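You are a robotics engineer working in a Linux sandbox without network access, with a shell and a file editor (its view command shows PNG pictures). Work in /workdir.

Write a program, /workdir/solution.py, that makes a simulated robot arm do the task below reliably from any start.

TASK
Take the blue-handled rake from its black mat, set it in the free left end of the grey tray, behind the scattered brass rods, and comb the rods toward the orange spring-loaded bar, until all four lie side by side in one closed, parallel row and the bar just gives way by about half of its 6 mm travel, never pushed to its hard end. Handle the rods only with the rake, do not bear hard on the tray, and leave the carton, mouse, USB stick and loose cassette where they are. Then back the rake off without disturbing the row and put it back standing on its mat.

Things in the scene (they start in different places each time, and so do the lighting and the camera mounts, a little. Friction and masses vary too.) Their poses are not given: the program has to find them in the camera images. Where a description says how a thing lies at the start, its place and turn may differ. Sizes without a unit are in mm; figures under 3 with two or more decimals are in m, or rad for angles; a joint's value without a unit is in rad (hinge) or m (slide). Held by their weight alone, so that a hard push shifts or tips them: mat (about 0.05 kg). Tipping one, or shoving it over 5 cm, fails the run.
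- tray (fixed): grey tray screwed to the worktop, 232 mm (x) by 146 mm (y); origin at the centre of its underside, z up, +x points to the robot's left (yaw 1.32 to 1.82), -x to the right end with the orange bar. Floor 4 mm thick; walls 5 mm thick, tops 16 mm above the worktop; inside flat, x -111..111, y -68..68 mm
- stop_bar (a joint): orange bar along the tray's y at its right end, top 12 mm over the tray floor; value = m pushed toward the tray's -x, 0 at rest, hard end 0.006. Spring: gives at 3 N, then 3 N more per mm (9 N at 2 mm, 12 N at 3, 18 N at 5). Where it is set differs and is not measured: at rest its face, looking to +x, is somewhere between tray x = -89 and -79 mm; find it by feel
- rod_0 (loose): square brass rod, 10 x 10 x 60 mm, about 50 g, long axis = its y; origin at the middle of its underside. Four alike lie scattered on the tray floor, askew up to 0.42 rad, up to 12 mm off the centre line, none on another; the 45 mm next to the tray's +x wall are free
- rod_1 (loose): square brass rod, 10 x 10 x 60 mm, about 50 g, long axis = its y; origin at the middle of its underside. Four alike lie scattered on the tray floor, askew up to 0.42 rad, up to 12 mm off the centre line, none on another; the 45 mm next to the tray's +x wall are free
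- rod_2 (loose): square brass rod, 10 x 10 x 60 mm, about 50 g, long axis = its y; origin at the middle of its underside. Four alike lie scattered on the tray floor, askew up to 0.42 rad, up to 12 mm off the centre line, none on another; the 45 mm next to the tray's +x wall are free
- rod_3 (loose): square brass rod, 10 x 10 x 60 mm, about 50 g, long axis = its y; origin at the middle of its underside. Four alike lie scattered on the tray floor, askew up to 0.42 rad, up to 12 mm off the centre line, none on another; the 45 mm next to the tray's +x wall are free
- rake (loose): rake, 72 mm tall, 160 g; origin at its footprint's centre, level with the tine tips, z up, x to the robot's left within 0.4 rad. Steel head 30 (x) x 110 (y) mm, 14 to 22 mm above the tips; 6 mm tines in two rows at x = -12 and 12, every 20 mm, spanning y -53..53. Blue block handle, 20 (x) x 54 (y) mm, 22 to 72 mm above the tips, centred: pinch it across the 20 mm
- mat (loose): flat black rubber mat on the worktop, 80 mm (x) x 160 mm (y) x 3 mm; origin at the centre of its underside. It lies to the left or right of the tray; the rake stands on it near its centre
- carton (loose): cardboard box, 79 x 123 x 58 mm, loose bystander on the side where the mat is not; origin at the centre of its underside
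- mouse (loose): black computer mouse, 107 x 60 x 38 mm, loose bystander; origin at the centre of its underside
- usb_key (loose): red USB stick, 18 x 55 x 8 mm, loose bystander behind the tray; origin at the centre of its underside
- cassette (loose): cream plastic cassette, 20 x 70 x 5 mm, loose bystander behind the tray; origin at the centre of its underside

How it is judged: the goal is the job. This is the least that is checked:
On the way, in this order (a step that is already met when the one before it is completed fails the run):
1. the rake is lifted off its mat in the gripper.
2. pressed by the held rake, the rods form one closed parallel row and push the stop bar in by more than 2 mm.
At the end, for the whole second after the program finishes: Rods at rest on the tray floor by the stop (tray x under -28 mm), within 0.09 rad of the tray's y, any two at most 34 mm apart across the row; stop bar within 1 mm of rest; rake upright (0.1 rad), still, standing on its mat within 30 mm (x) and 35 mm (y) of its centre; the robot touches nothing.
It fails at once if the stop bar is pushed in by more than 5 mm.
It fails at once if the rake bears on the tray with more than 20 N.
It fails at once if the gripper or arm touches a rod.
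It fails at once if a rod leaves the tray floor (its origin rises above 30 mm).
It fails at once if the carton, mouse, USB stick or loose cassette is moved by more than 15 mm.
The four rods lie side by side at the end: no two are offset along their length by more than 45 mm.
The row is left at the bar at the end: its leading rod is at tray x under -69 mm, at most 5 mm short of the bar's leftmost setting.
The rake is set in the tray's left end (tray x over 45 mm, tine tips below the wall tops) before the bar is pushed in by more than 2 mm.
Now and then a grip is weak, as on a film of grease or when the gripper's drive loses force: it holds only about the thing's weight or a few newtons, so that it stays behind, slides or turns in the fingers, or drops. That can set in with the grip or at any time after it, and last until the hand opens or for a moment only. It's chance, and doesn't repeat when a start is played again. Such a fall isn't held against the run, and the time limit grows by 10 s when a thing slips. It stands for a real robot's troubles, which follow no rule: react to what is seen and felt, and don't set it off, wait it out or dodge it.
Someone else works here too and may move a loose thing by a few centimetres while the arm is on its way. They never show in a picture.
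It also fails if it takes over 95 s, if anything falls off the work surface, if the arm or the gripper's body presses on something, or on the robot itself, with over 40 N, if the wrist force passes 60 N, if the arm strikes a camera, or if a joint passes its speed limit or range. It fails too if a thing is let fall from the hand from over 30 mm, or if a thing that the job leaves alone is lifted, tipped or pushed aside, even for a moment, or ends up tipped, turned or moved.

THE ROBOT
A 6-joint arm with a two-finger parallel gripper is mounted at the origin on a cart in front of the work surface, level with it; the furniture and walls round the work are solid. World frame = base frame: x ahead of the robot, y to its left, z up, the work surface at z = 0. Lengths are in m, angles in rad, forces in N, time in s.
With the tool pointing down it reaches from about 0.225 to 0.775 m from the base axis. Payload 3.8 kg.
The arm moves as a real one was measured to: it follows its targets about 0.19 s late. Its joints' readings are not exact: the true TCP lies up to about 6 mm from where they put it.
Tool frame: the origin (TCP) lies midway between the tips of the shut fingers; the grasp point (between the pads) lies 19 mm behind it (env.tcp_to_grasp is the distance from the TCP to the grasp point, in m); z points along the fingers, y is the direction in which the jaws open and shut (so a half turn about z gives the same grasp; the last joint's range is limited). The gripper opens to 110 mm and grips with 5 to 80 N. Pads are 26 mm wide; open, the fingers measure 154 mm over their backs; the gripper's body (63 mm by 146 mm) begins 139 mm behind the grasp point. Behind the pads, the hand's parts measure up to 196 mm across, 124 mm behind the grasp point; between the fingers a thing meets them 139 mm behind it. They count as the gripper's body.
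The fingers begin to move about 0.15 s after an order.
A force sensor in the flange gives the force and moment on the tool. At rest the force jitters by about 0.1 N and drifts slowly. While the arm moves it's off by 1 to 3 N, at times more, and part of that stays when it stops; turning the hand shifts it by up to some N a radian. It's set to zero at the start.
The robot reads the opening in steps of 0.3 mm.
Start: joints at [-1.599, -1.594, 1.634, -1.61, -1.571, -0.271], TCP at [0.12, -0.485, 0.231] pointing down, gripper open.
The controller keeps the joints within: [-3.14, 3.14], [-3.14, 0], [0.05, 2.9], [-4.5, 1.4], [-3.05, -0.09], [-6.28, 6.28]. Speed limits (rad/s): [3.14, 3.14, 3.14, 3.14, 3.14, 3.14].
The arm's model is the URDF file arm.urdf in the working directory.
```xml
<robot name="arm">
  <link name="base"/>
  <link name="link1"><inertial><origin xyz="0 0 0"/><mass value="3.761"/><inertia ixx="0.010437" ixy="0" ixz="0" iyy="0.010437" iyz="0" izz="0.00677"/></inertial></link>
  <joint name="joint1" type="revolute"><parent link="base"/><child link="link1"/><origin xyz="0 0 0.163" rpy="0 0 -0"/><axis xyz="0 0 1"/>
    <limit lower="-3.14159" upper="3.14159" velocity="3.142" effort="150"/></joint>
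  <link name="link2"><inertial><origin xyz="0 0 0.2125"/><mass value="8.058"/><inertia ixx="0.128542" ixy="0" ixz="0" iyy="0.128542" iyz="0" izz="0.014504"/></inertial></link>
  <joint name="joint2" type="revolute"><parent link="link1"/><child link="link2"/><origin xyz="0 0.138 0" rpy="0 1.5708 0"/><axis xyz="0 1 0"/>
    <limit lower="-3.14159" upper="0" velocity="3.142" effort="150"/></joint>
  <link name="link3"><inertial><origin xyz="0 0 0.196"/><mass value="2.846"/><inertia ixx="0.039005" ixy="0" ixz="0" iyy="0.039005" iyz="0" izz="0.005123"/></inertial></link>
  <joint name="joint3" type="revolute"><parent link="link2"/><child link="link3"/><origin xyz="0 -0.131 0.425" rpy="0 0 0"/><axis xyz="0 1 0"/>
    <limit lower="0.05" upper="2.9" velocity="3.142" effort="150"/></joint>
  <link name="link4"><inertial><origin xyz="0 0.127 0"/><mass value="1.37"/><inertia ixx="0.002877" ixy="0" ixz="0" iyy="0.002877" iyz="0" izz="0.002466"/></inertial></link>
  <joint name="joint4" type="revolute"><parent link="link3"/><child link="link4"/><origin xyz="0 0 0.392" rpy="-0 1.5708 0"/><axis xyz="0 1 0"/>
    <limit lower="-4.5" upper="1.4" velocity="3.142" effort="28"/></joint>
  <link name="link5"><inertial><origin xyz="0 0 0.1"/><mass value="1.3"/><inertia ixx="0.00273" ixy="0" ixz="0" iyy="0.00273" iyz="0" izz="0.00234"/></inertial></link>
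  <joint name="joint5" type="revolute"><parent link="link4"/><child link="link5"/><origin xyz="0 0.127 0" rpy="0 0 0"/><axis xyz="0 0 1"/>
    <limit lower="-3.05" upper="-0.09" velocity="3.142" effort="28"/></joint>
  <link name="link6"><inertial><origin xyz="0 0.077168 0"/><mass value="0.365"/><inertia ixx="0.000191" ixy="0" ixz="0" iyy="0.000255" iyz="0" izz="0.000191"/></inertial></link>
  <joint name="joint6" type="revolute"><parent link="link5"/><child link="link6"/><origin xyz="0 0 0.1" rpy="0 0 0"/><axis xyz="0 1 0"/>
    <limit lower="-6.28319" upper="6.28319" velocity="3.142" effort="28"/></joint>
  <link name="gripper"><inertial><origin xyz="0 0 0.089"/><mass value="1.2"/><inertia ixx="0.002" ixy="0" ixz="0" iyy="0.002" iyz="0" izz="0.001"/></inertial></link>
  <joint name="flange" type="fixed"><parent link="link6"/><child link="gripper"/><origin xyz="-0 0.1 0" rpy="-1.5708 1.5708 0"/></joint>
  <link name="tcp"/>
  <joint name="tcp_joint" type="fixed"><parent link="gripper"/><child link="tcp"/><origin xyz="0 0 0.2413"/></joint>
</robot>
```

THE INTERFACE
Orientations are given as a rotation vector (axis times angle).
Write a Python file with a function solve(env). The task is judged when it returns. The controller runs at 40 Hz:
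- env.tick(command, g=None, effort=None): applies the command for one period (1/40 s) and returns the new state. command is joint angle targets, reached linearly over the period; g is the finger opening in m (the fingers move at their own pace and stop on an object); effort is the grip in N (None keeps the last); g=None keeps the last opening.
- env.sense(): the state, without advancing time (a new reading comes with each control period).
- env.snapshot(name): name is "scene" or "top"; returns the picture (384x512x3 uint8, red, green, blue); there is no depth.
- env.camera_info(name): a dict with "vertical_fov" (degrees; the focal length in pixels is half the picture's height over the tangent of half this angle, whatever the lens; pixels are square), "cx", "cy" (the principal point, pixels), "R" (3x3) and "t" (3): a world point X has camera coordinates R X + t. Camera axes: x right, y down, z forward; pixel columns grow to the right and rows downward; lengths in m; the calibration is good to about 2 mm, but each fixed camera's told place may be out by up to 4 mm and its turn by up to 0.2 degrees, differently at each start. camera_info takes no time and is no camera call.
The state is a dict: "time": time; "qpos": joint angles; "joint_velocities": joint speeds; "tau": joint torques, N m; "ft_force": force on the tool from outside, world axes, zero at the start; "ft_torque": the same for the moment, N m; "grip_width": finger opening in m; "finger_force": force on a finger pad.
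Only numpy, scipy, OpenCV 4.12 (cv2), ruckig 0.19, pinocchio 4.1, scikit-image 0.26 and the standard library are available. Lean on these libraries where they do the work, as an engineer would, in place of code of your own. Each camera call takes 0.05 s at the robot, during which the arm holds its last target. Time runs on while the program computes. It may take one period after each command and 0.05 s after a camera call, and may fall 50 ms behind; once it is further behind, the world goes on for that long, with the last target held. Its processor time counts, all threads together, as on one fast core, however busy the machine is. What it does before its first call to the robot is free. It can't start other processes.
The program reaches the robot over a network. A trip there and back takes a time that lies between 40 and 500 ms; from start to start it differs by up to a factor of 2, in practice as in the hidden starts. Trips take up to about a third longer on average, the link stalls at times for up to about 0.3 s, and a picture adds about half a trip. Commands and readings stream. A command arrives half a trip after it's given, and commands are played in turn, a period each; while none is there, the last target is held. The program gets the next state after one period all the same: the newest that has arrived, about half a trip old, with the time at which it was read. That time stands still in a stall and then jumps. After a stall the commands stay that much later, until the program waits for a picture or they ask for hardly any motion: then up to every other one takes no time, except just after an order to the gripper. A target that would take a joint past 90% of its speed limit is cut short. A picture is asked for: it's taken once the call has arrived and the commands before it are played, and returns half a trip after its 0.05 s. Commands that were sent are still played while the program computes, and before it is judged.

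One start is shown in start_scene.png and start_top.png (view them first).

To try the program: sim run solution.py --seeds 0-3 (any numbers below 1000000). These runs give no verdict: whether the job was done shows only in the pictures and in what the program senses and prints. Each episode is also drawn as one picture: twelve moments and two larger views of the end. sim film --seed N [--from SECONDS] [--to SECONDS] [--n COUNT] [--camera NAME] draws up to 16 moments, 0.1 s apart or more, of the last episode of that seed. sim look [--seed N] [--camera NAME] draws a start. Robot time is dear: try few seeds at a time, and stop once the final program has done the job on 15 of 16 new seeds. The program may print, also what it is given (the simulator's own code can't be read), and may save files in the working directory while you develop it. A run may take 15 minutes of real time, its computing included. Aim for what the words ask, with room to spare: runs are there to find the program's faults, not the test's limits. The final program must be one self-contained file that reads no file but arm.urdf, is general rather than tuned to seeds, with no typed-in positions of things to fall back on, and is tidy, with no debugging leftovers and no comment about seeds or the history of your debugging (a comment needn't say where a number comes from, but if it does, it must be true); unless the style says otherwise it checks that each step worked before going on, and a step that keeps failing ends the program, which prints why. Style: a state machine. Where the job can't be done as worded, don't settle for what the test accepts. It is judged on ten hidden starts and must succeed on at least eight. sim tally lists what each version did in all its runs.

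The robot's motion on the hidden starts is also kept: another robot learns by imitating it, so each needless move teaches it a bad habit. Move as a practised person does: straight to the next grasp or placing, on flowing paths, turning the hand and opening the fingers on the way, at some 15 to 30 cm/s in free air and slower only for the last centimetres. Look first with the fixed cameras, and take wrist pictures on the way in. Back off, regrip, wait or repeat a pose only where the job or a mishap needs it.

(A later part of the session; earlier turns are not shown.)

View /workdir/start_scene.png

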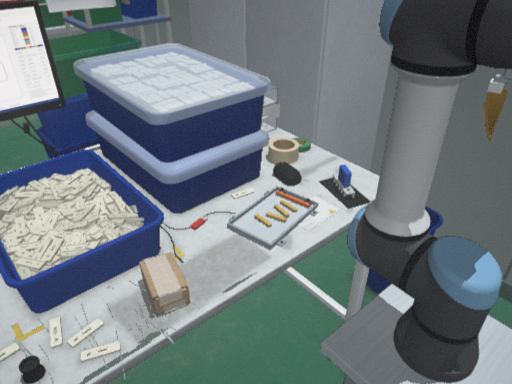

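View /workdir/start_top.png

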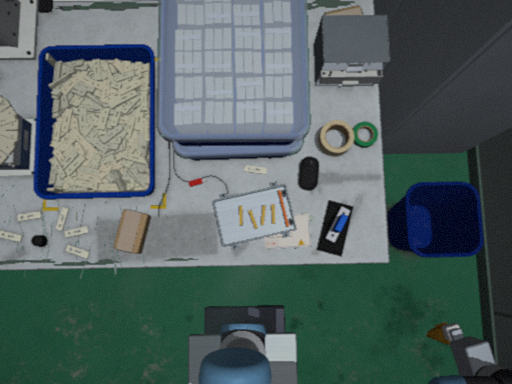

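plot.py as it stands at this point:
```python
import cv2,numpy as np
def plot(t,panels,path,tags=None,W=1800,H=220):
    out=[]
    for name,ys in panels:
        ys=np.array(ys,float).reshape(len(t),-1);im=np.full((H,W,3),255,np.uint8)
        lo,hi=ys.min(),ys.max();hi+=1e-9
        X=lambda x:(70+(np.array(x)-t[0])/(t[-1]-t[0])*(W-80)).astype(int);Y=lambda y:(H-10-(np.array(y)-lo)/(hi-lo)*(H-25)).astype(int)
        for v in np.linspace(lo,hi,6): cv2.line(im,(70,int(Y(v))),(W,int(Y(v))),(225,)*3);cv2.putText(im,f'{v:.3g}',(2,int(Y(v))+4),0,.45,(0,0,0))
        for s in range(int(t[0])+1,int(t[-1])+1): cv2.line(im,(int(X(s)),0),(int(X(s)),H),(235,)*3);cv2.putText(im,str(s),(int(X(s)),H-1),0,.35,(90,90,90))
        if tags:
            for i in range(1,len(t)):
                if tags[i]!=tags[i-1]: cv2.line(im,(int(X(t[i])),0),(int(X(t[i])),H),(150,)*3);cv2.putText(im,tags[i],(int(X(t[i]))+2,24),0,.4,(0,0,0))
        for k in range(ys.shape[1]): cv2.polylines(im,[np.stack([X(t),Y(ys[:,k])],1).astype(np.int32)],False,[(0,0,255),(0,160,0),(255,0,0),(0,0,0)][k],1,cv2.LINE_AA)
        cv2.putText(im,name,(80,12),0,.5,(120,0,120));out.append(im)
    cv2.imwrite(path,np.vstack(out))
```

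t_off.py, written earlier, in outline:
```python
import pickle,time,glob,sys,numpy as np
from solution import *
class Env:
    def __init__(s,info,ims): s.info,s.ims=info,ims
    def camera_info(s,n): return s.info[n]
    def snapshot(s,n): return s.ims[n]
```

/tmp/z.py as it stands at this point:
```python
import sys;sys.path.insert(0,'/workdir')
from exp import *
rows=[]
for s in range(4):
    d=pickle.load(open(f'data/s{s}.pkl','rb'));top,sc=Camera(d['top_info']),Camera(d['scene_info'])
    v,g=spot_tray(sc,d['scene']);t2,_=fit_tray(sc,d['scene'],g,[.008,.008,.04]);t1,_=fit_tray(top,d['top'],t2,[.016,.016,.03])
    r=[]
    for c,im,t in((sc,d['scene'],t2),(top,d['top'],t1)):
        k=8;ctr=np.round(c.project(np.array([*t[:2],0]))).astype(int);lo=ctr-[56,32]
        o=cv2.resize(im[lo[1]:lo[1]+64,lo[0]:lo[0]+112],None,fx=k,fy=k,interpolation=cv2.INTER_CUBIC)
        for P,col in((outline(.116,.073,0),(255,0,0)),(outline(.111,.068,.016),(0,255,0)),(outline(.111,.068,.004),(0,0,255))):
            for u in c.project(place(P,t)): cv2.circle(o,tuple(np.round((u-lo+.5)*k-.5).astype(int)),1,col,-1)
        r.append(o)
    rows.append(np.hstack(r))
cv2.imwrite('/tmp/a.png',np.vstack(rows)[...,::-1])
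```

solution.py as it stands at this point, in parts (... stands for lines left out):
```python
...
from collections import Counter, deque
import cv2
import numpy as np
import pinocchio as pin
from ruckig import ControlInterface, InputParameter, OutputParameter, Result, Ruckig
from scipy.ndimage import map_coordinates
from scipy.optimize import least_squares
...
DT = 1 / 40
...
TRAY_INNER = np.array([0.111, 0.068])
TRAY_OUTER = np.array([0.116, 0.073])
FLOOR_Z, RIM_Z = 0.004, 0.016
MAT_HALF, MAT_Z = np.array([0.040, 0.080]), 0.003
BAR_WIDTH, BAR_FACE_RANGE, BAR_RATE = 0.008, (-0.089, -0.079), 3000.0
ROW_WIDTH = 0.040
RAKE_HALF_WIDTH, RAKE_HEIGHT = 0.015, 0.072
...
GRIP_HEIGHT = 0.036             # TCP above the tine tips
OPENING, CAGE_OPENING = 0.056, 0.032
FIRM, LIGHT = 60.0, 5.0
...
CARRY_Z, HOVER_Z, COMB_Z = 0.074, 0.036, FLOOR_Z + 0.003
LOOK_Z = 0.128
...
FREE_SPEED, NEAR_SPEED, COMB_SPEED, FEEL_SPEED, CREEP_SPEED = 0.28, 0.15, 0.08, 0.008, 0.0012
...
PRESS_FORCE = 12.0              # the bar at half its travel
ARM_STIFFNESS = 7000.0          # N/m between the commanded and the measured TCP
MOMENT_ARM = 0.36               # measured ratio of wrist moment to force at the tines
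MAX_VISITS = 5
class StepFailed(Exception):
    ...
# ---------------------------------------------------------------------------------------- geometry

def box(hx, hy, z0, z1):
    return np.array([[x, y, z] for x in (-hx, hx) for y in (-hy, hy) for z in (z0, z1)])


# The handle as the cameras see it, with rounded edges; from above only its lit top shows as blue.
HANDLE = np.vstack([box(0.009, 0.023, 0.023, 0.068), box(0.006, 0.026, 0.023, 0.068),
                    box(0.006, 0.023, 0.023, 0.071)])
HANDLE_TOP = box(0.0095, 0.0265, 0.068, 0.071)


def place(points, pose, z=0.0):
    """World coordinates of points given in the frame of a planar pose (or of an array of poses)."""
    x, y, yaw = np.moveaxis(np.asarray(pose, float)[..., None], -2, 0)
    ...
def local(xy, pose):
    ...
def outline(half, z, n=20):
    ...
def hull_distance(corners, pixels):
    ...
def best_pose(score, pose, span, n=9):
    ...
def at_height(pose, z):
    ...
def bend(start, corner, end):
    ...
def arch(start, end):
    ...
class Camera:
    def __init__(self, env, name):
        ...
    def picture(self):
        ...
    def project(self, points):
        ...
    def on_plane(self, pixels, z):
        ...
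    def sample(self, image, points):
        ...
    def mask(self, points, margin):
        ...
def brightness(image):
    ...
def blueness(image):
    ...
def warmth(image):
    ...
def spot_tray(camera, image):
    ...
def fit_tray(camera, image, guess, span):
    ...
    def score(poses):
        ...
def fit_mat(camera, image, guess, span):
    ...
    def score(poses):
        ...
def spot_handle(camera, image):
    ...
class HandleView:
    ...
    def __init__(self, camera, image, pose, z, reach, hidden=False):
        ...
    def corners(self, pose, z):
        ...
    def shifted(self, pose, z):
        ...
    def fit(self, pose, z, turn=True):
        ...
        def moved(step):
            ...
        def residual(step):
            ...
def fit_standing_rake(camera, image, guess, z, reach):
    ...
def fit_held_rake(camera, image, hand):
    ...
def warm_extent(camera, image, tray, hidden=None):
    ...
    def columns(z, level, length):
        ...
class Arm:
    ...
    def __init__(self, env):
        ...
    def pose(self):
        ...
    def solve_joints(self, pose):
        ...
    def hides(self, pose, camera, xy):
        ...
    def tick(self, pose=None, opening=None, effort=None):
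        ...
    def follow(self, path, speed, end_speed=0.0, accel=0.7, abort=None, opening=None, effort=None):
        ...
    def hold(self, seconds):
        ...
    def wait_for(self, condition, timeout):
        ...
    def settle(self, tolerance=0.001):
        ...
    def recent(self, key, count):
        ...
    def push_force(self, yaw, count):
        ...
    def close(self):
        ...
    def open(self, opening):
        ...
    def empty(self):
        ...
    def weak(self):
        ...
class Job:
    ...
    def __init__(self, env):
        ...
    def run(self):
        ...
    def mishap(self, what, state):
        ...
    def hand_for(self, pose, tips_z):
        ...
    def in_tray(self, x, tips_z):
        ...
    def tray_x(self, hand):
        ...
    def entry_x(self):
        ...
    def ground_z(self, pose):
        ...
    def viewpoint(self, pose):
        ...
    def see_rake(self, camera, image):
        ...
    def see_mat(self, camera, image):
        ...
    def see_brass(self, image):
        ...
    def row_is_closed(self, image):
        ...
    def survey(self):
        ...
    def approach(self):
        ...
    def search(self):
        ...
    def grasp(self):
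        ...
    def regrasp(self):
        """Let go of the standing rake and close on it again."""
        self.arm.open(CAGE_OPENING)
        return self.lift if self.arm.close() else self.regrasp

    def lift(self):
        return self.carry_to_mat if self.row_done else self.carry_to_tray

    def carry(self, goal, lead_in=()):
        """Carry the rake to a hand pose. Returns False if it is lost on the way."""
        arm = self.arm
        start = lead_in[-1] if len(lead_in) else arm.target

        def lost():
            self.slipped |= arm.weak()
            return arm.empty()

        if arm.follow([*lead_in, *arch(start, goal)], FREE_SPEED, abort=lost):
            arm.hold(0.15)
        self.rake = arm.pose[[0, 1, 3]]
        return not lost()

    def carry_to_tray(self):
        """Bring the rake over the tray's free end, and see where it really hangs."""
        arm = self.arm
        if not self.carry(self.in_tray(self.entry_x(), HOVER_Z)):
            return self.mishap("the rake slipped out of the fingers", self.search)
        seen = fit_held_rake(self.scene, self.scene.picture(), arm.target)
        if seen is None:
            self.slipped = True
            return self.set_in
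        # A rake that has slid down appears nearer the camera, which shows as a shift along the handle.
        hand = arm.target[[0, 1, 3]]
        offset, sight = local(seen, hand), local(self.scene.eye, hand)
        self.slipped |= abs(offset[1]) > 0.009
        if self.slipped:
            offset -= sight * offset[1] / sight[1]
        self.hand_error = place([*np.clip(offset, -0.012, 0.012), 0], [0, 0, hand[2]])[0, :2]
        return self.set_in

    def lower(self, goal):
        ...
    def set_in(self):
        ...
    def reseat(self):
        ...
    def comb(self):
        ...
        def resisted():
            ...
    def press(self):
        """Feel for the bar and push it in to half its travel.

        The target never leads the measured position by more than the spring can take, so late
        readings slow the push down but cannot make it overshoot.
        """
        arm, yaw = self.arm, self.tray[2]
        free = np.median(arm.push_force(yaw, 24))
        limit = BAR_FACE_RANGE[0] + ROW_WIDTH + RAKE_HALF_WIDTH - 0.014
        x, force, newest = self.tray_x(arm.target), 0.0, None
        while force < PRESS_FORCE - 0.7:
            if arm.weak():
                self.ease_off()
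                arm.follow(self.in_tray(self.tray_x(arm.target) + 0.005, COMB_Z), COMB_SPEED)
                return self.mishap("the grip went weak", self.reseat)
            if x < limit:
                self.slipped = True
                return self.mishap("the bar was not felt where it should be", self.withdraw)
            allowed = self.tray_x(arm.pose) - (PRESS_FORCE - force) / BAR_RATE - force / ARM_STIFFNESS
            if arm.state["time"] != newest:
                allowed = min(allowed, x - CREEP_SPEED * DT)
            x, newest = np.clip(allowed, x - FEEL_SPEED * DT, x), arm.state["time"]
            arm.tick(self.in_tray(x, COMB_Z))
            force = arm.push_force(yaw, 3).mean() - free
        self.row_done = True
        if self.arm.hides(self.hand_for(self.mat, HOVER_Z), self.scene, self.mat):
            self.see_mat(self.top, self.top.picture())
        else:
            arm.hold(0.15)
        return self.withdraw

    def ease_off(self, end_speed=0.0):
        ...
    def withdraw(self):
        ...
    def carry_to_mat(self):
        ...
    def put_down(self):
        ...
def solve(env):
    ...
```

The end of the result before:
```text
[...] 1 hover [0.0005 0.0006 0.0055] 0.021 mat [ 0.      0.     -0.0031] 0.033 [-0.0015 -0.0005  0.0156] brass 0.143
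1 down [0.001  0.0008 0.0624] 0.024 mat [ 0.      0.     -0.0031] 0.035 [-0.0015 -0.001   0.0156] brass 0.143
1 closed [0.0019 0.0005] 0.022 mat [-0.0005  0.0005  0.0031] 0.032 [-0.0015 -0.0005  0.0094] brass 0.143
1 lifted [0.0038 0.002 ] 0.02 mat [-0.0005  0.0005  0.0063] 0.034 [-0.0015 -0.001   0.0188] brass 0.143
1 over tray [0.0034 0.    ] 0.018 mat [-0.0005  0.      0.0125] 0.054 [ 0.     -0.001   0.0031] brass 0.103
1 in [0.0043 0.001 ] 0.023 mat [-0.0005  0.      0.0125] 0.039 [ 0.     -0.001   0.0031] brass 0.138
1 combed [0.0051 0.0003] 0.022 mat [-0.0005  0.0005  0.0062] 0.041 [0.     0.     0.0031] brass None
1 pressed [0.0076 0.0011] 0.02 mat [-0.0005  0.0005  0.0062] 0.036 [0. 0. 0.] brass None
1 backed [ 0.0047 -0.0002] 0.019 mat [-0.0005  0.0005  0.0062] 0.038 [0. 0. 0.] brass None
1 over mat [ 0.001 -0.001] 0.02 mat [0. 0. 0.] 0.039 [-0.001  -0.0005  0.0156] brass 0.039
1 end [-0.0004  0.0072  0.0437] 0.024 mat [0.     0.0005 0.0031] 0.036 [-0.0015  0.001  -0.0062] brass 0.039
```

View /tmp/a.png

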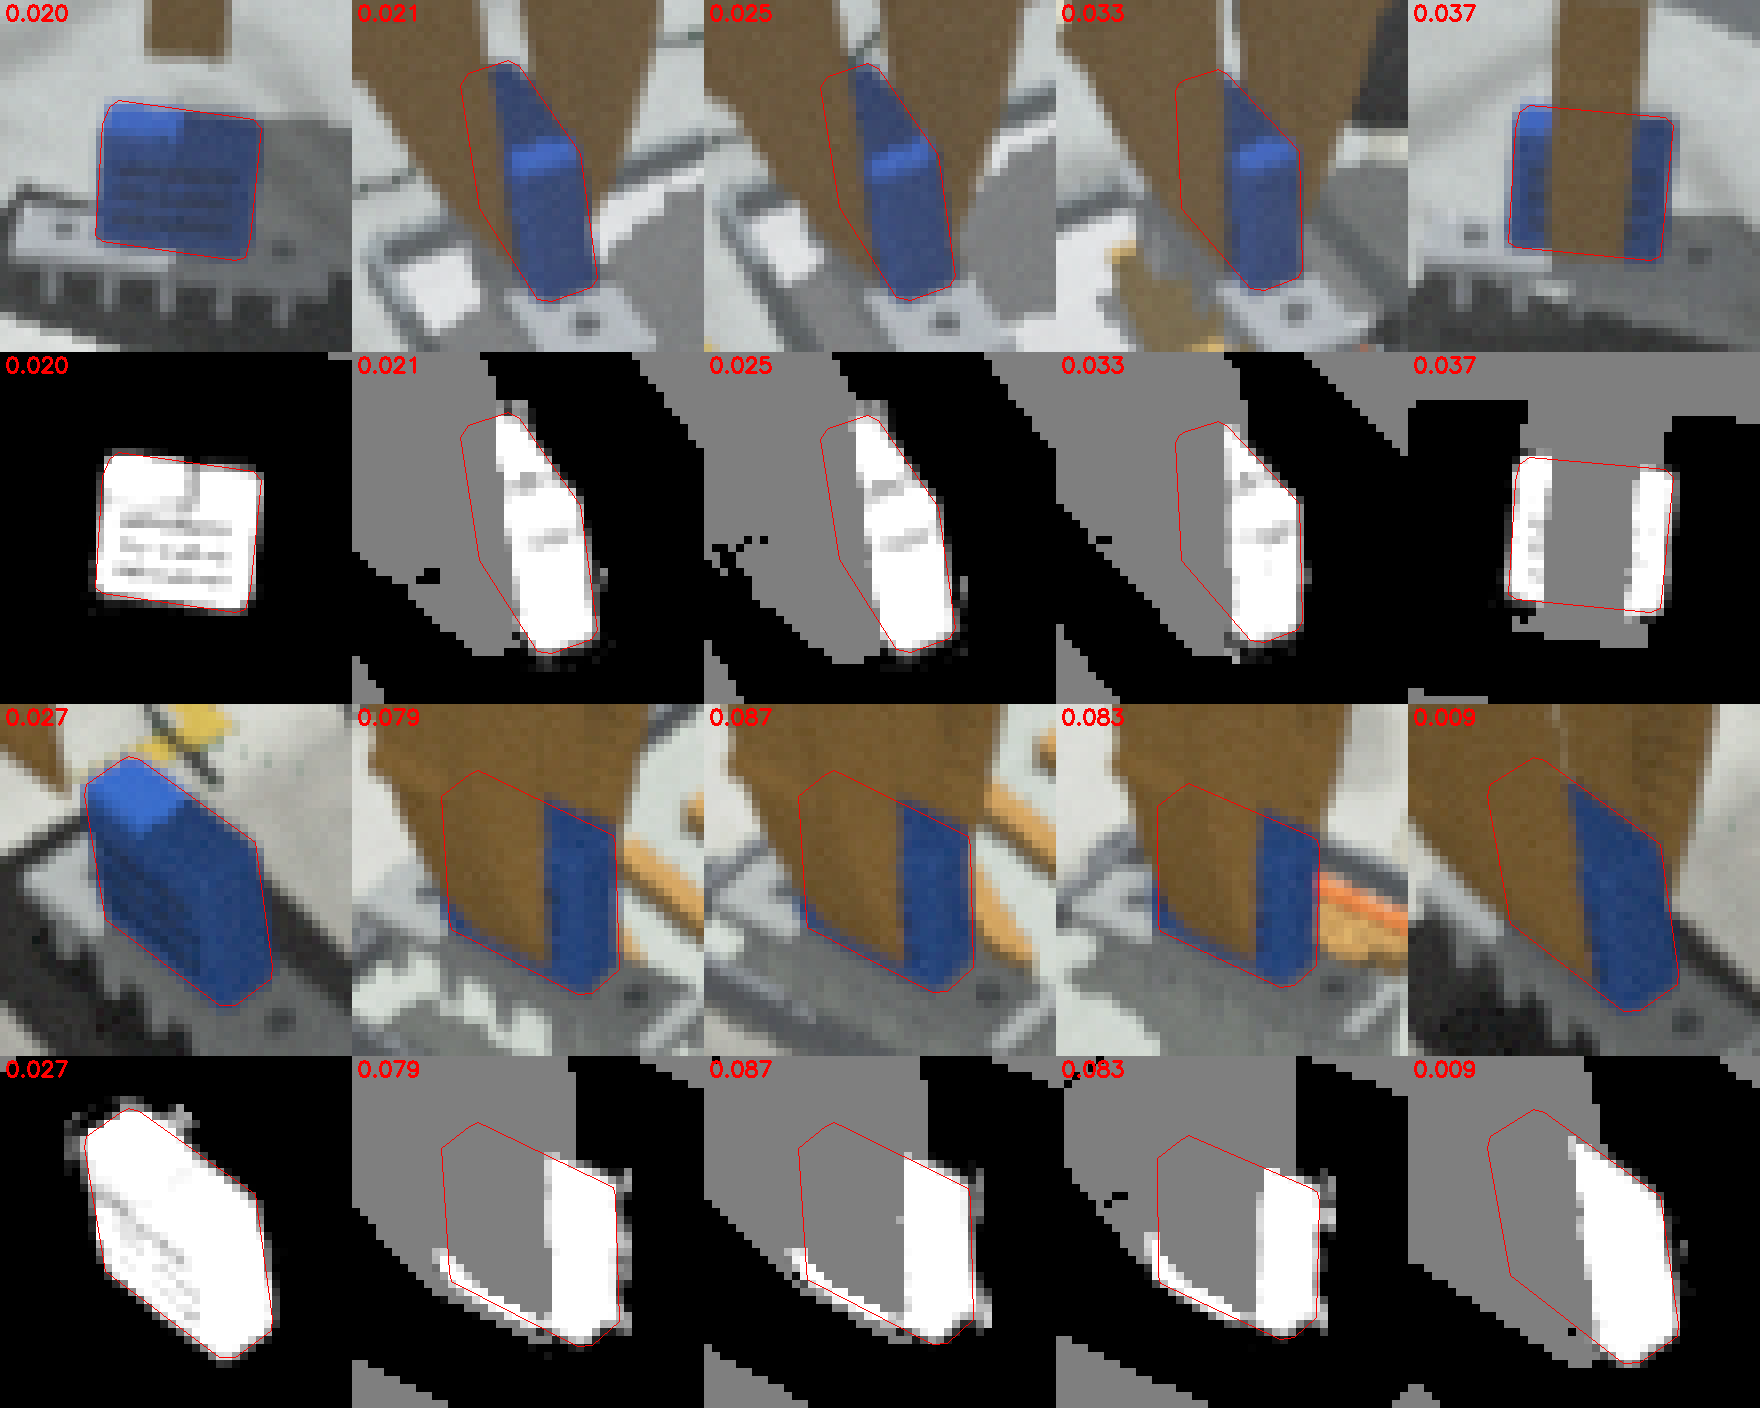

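```bash
cd /workdir; python3 - <<'E'
s=open('solution.py').read()
s=s.replace("""HANDLE = np.vstack([box(0.009, 0.023, 0.023, 0.068), box(0.006, 0.026, 0.023, 0.068),
                    box(0.006, 0.023, 0.023, 0.071)])""","""HANDLE = np.vstack([box(0.0095, 0.0235, 0.0225, 0.0685), box(0.0065, 0.0265, 0.0225, 0.0685),
                    box(0.0065, 0.0235, 0.0225, 0.0715)])""")
s=s.replace("""        if arm.follow([*lead_in, *arch(start, goal)], FREE_SPEED, abort=lost):
            arm.hold(0.15)
""","""        arm.follow(arch(arm.target, goal), FREE_SPEED, abort=lost)
""").replace("def carry(self, goal, lead_in=()):","def carry(self, goal):").replace("        start = lead_in[-1] if len(lead_in) else arm.target\n","")
s=s.replace("""        seen = fit_held_rake(self.scene""","""        arm.settle(0.004)
        seen = fit_held_rake(self.scene""")
open('solution.py','w').write(s)
E
cat > wrap.py <<'E'

# ---- development wrapper
import pickle, os, traceback
class _Env:
    def __init__(s,env): s.e=env;s.log=[];s.pics=[];s.tag='';s.job=None;s.hook=None
    def camera_info(s,n): return s.e.camera_info(n)
    def sense(s): return s.e.sense()
    def snapshot(s,n):
        im=s.e.snapshot(n);s.pics.append(dict(name=n,im=im,tag=s.tag,cmd=s.job.arm.target.copy(),t=s.e.sense()['time']));return im
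    def tick(s,q,g=None,effort=None):
        if s.hook: g,effort=s.hook(s,g,effort)
        st=s.e.tick(q,g,effort);s.log.append(dict(st,cmd=s.job.arm.target.copy(),tag=s.tag));return st
def solve(env):
    E=_Env(env);job=E.job=Job(E);E.hook=globals().get('HOOK');np.set_printoptions(precision=4,suppress=True)
    trace=[]
    def wrap(name):
        f=getattr(job,name)
        def g():
            E.tag=name;trace.append(f"{name}@{job.arm.state['time']:.1f}");return f()
        g.__name__=name;setattr(job,name,g)
    for n in 'survey approach search grasp regrasp carry_to_tray set_in reseat comb press withdraw carry_to_mat put_down pick_up_fallen stand_up'.split():
        if hasattr(job,n): wrap(n)
    try: job.run()
    except StepFailed as r: print('Stopped',r)
    except Exception: print(traceback.format_exc())
    print(' '.join(trace));print('tray',job.tray,'mat',job.mat,'err',job.hand_error,'face',job.bar_face,'row',round(job.brass_edge-job.bar_face,4))
    info={n:env.camera_info(n) for n in('scene','top')}
    pickle.dump(dict(log=E.log,pics=E.pics,info=info,tray=job.tray,mat=job.mat,err=job.hand_error,face=job.bar_face),open(f'data/new_{len(os.listdir("data")):03d}_{int(abs(info["top"]["t"][0])*1e7)}.pkl','wb'))
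    print('file',int(abs(info["top"]["t"][0])*1e7))
E
cat > dev.sh <<'E'
#!/bin/bash
cat solution.py wrap.py $2 > dev.py
sim run dev.py --seeds $1 > /tmp/out.txt
python3 - <<'P'
import re,glob,os
t=open('/tmp/out.txt').read()
for m in re.finditer(r'seed (\d+):(?:(?!\nseed ).)*?file (\d+)',t,re.S):
    for f in glob.glob(f'data/new_*_{m[2]}.pkl'): os.rename(f,f'data/r{m[1]}.pkl')
print('\n'.join(l.replace('peaks (forces smoothed over 0.04 s; joint_speed as a share of its limit)','peaks') for l in t.split('\n') if not re.match(r'\s*(file|printed)',l)))
P
E
chmod +x dev.sh
cat > show.py <<'E'
import sys,pickle
from plot import *
from t_off import *
def load(s):
    d=pickle.load(open(f'data/r{s}.pkl','rb'));L=d['log'];A=Arm(Env(0,0))
    for l in L: A.state=l;l['pose']=A.pose
    return d,L
if __name__=='__main__':
    s=sys.argv[1];d,L=load(s);tr=d['tray'];c,n=np.cos(tr[2]),np.sin(tr[2]);R=np.array([[c,n,0],[-n,c,0],[0,0,1]])
    g=lambda k:np.array([l[k] for l in L]);t=g('time');P=g('pose')
    v=np.linalg.norm(np.gradient(P[:,:3],axis=0),axis=1)/np.maximum(np.gradient(t),.02)
    plot(t,[('F tray',g('ft_force')@R.T),('T tray',g('ft_torque')@R.T),('w, ff',np.c_[g('grip_width').clip(0,.06)*1e3,g('finger_force')]),('x tray',((P[:,:3]-[*tr[:2],0])@R.T)[:,0].clip(-.1,.1)*1e3),('z',P[:,2].clip(0,.15)*1e3),('speed',v.clip(0,.4))],'/tmp/a.png',[l['tag'] for l in L])
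E
./dev.sh 0-3
```

```text
seed 0: ran (19.37 s, 0.14 s of it while the program computed)
  peaks: {'wrist_N': 12.25, 'joint_speed': 0.36}
    Done: the row is closed at the bar and the rake is back on its mat.
    survey@0.0 approach@0.0 grasp@2.8 carry_to_tray@4.7 set_in@7.2 comb@8.4 press@10.2 withdraw@12.7 carry_to_mat@13.5 put_down@15.2
    tray [0.4825 0.1034 1.3259] mat [ 0.4499 -0.2115  1.8663] err [ 0.0009 -0.0033] face -0.08099999999999999 row 0.038
seed 1: ran (20.62 s, 0.17 s of it while the program computed)
  peaks: {'wrist_N': 11.97, 'joint_speed': 0.31}
    8.8 s: the rake may have shifted in the fingers
    Done: the row is closed at the bar and the rake is back on its mat.
    survey@0.0 approach@0.0 grasp@4.2 carry_to_tray@6.1 set_in@7.6 reseat@8.8 comb@9.9 press@11.6 withdraw@14.2 carry_to_mat@15.0 put_down@16.5
    tray [0.4678 0.0786 1.7967] mat [0.4451 0.2993 1.5893] err [-0.001   0.0042] face -0.088 row 0.039
seed 2: ran (21.86 s, 0.13 s of it while the program computed)
  peaks: {'wrist_N': 12.21, 'joint_speed': 0.32}
    Done: the row is closed at the bar and the rake is back on its mat.
    survey@0.0 approach@0.0 grasp@4.6 carry_to_tray@6.7 set_in@8.8 comb@10.2 press@11.9 withdraw@14.6 carry_to_mat@15.4 put_down@17.4
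    tray [0.5108 0.0072 1.368 ] mat [0.4532 0.3837 1.5539] err [0.0005 0.0041] face -0.08199999999999999 row 0.04
seed 3: ran (19.77 s, 0.2 s of it while the program computed)
  peaks: {'wrist_N': 12.02, 'joint_speed': 0.3}
    Done: the row is closed at the bar and the rake is back on its mat.
    survey@0.0 approach@0.0 grasp@4.1 carry_to_tray@6.0 set_in@7.7 comb@9.0 press@10.7 withdraw@13.1 carry_to_mat@13.8 put_down@15.5
    tray [ 0.4598 -0.0175  1.6091] mat [0.4559 0.2642 1.5461] err [ 0.0011 -0.0024] face -0.089 row 0.038
seed 0 drawn, picture: /workdir/pics/film_10_0.png
seed 1 drawn, picture: /workdir/pics/film_10_1.png
seed 2 drawn, picture: /workdir/pics/film_10_2.png
seed 3 drawn, picture: /workdir/pics/film_10_3.png
4 run
```

```bash
cd /workdir; python3 show.py 1; cp /tmp/a.png /tmp/b.png; python3 show.py 0
```

View /tmp/a.png

View /tmp/b.png

View /workdir/pics/film_10_0.png

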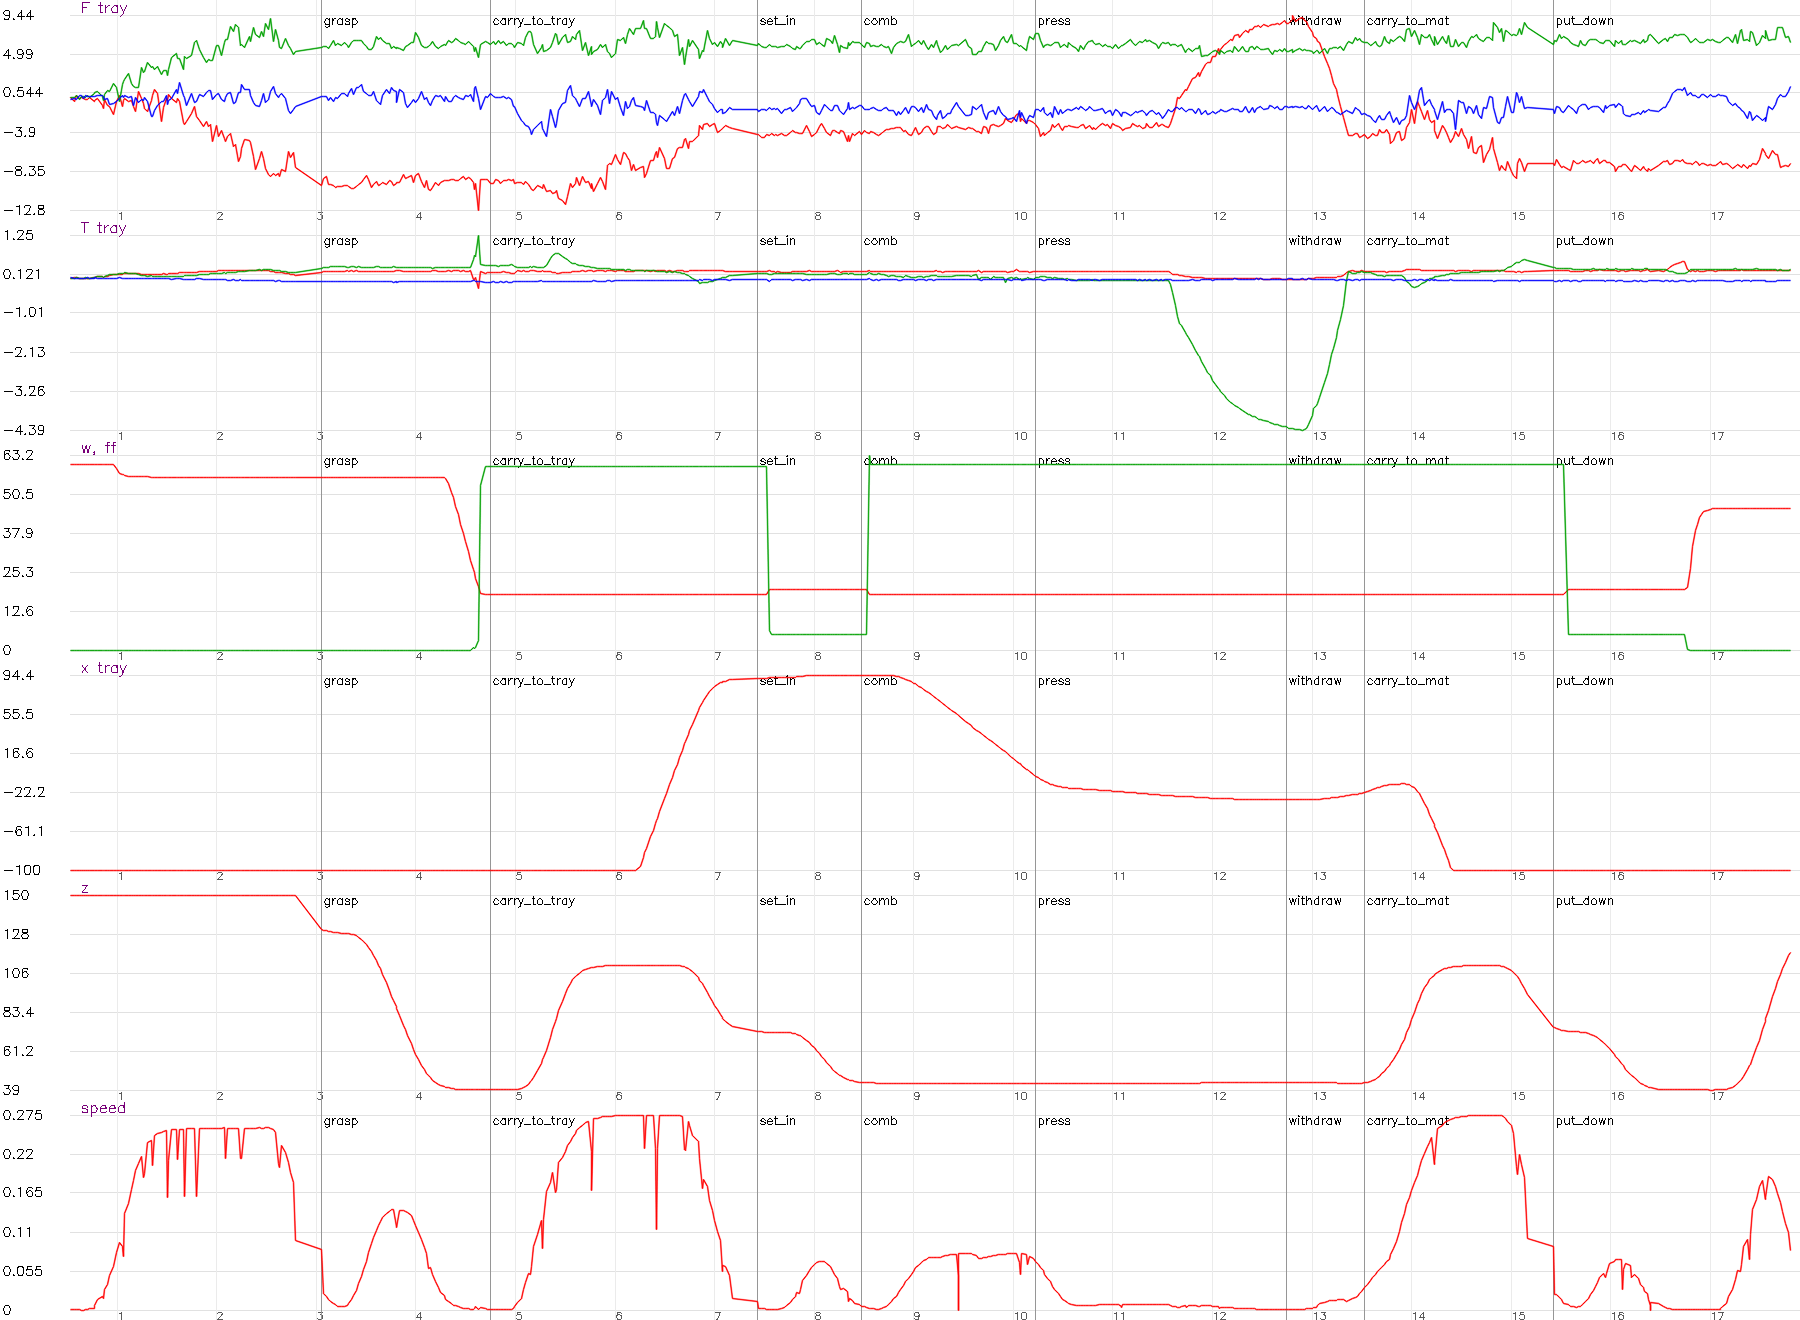

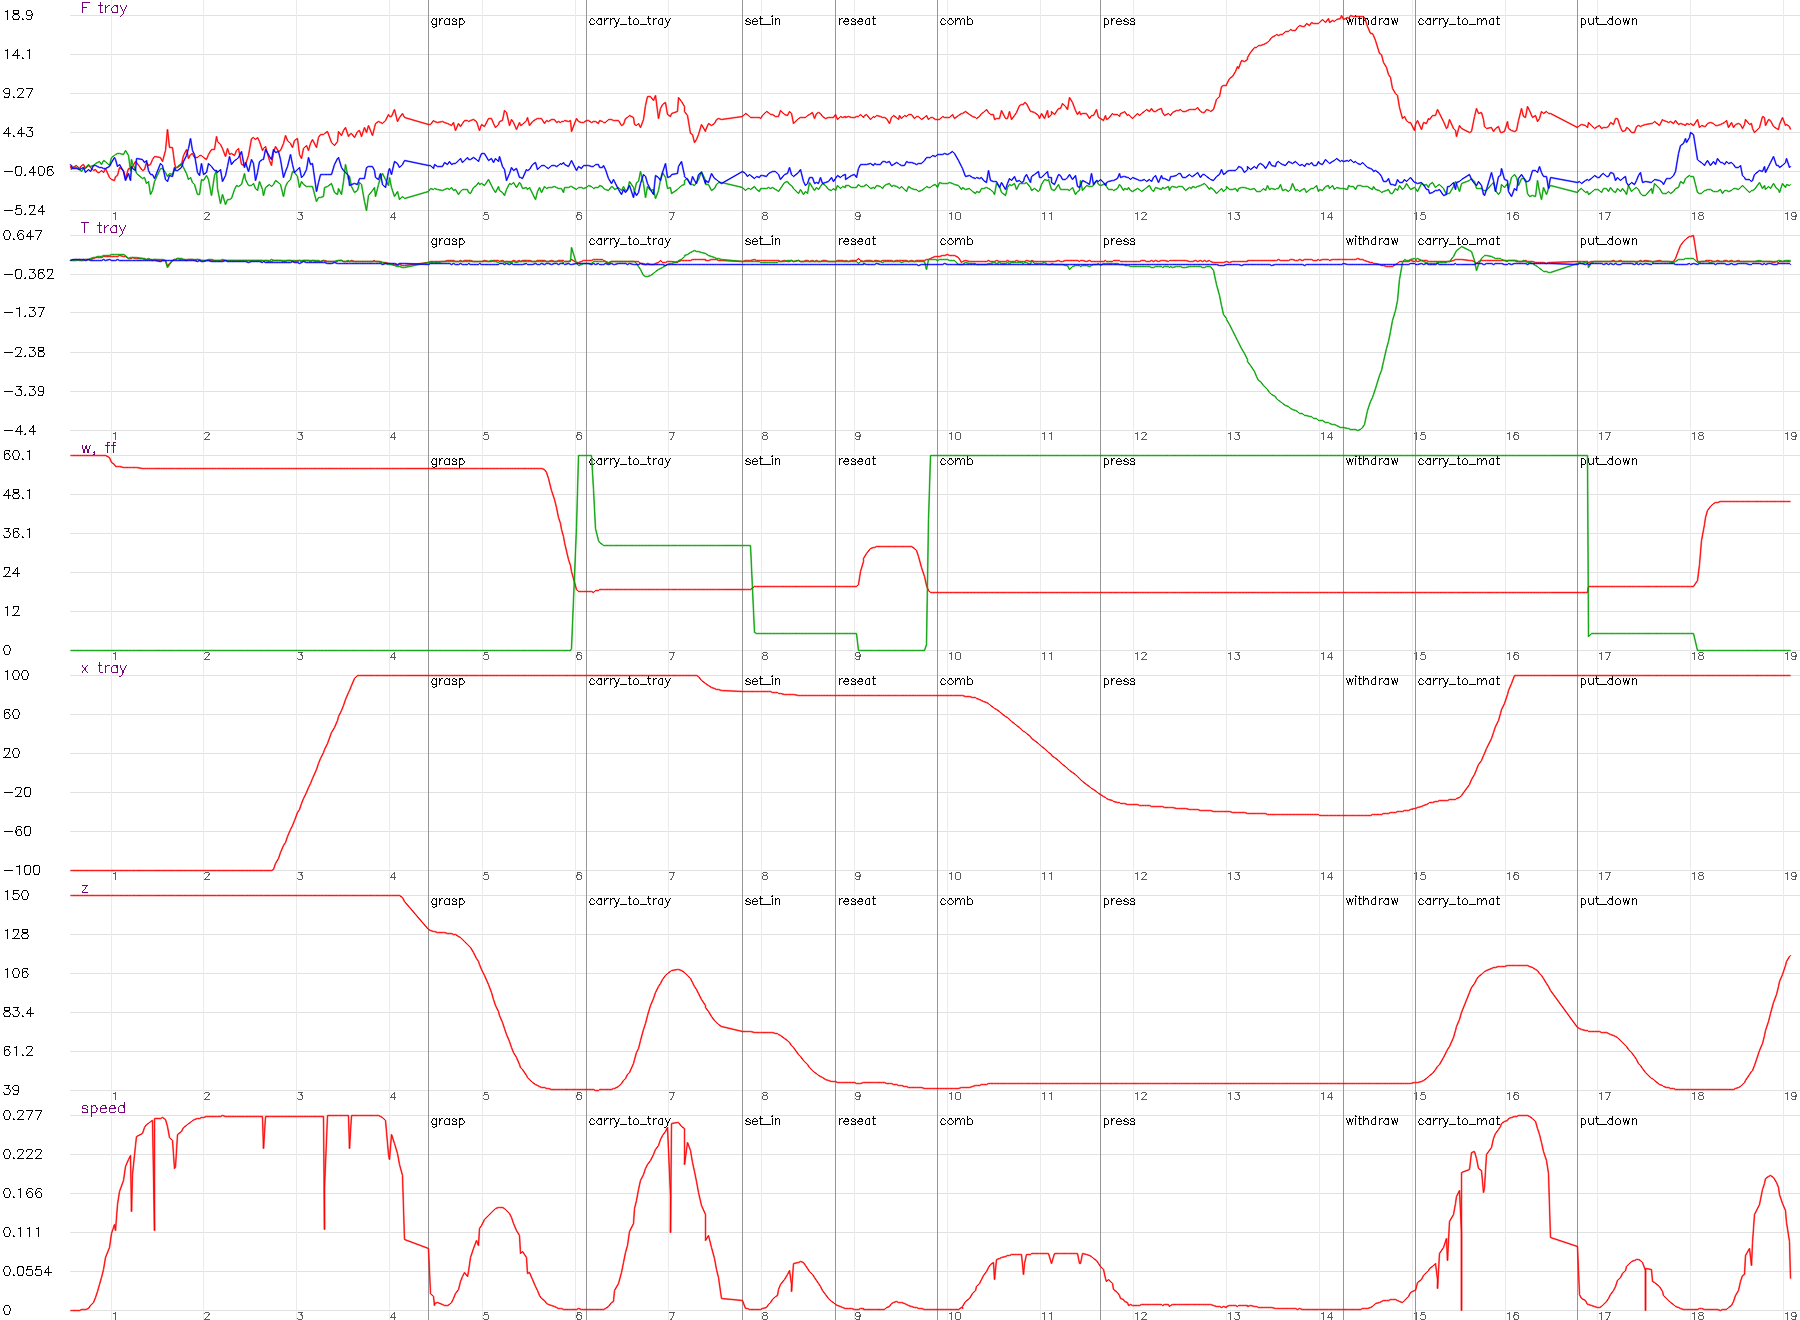

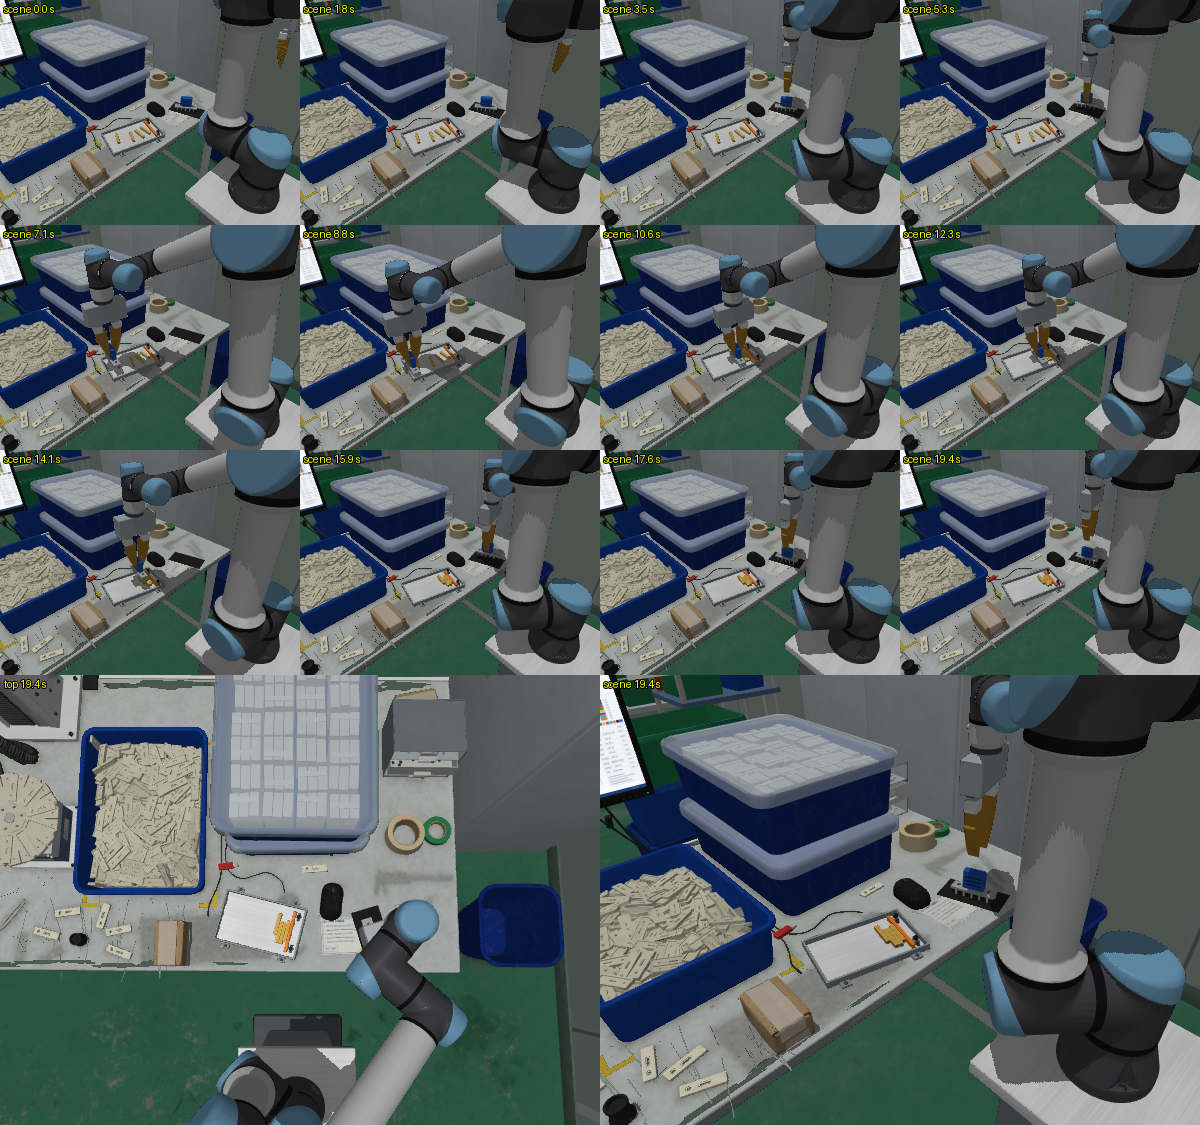

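```bash
cd /workdir; python3 - <<'E'
s=open('solution.py').read()
s=s.replace("while force < PRESS_FORCE - 0.7:","while force < PRESS_FORCE:").replace("(PRESS_FORCE - force) / BAR_RATE","(PRESS_FORCE + 1.0 - force) / BAR_RATE")
open('solution.py','w').write(s)
E
./dev.sh 4-11
```

```text
seed 4: ran (20.13 s, 0.24 s of it while the program computed)
  peaks: {'wrist_N': 12.78, 'joint_speed': 0.28}
    Done: the row is closed at the bar and the rake is back on its mat.
    survey@0.0 approach@0.0 grasp@2.5 carry_to_tray@4.9 set_in@7.3 comb@8.7 press@10.5 withdraw@12.9 carry_to_mat@13.9 put_down@15.5
    tray [0.4803 0.0037 1.3578] mat [ 0.4275 -0.2843  1.563 ] err [-0.0027 -0.0002] face -0.08399999999999999 row 0.036
seed 5: ran (19.27 s, 0.18 s of it while the program computed)
  peaks: {'wrist_N': 12.84, 'joint_speed': 0.2}
    Done: the row is closed at the bar and the rake is back on its mat.
    survey@0.0 approach@0.0 grasp@2.4 carry_to_tray@4.6 set_in@6.9 comb@8.1 press@9.8 withdraw@12.3 carry_to_mat@13.3 put_down@14.8
    tray [ 0.4768 -0.0101  1.4588] mat [ 0.4268 -0.2762  1.4114] err [ 0.0036 -0.0015] face -0.089 row 0.036
seed 6: ran (19.77 s, 0.17 s of it while the program computed)
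  peaks: {'wrist_N': 13.09, 'joint_speed': 0.35}
    Done: the row is closed at the bar and the rake is back on its mat.
    survey@0.0 approach@0.0 grasp@4.0 carry_to_tray@6.1 set_in@7.6 comb@8.9 press@10.5 withdraw@13.0 carry_to_mat@13.8 put_down@15.2
    tray [ 0.5188 -0.002   1.5098] mat [0.4986 0.2006 1.3262] err [-0.0014 -0.001 ] face -0.08099999999999999 row 0.038
seed 7: ran (20.29 s, 0.23 s of it while the program computed)
  peaks: {'wrist_N': 12.66, 'joint_speed': 0.28}
    Done: the row is closed at the bar and the rake is back on its mat.
    survey@0.0 approach@0.0 grasp@4.2 carry_to_tray@6.2 set_in@7.7 comb@9.1 press@10.8 withdraw@13.7 carry_to_mat@14.4 put_down@15.9
    tray [0.5033 0.0274 1.4353] mat [0.4623 0.2316 1.5373] err [ 0.0022 -0.0001] face -0.088 row 0.038
seed 8: ran (21.27 s, 0.25 s of it while the program computed)
  peaks: {'wrist_N': 13.23, 'joint_speed': 0.18}
    Done: the row is closed at the bar and the rake is back on its mat.
    survey@0.0 approach@0.0 grasp@2.5 carry_to_tray@5.0 set_in@7.8 comb@9.2 press@10.8 withdraw@13.5 carry_to_mat@14.6 put_down@16.6
    tray [0.5232 0.0498 1.7138] mat [ 0.4862 -0.36    1.5104] err [ 0.0001 -0.0011] face -0.08299999999999999 row 0.038
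seed 9: ran (19.92 s, 0.42 s of it while the program computed)
  peaks: {'wrist_N': 12.82, 'joint_speed': 0.22}
    Done: the row is closed at the bar and the rake is back on its mat.
    survey@0.0 approach@0.0 grasp@2.3 carry_to_tray@4.6 set_in@7.2 comb@8.4 press@10.1 withdraw@12.6 carry_to_mat@13.6 put_down@15.5
    tray [ 0.4995 -0.0157  1.7063] mat [ 0.4689 -0.3707  1.6992] err [ 0.0026 -0.0009] face -0.08399999999999999 row 0.038
seed 10: ran (22.28 s, 0.28 s of it while the program computed)
  peaks: {'wrist_N': 12.63, 'joint_speed': 0.32}
    9.9 s: the rake may have shifted in the fingers
    Done: the row is closed at the bar and the rake is back on its mat.
    survey@0.0 approach@0.0 grasp@4.5 carry_to_tray@6.7 set_in@8.7 reseat@9.9 comb@11.0 press@12.7 withdraw@15.4 carry_to_mat@16.2 put_down@18.0
    tray [0.4853 0.0327 1.3941] mat [0.4533 0.3577 1.4391] err [0.     0.0003] face -0.086 row 0.039
seed 11: ran (28.63 s, 0.35 s of it while the program computed)
  peaks: {'wrist_N': 12.77, 'joint_speed': 0.24}
    14.8 s: the row is not closed
    Done: the row is closed at the bar and the rake is back on its mat.
    survey@0.0 approach@0.0 grasp@3.1 carry_to_tray@5.2 set_in@7.4 comb@8.6 press@10.5 withdraw@12.7 carry_to_mat@13.5 carry_to_tray@14.8 set_in@17.0 comb@18.2 press@19.8 withdraw@22.4 carry_to_mat@23.2 put_down@24.4
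    tray [0.4736 0.0071 1.3381] mat [ 0.5146 -0.192   1.4268] err [ 0.0012 -0.004 ] face -0.086 row 0.039
seed 4 drawn, picture: /workdir/pics/film_18_4.png
seed 5 drawn, picture: /workdir/pics/film_18_5.png
seed 6 drawn, picture: /workdir/pics/film_18_6.png
seed 7 drawn, picture: /workdir/pics/film_18_7.png
seed 8 drawn, picture: /workdir/pics/film_18_8.png
seed 9 drawn, picture: /workdir/pics/film_18_9.png
seed 10 drawn, picture: /workdir/pics/film_18_10.png
seed 11 drawn, picture: /workdir/pics/film_18_11.png
8 run
```

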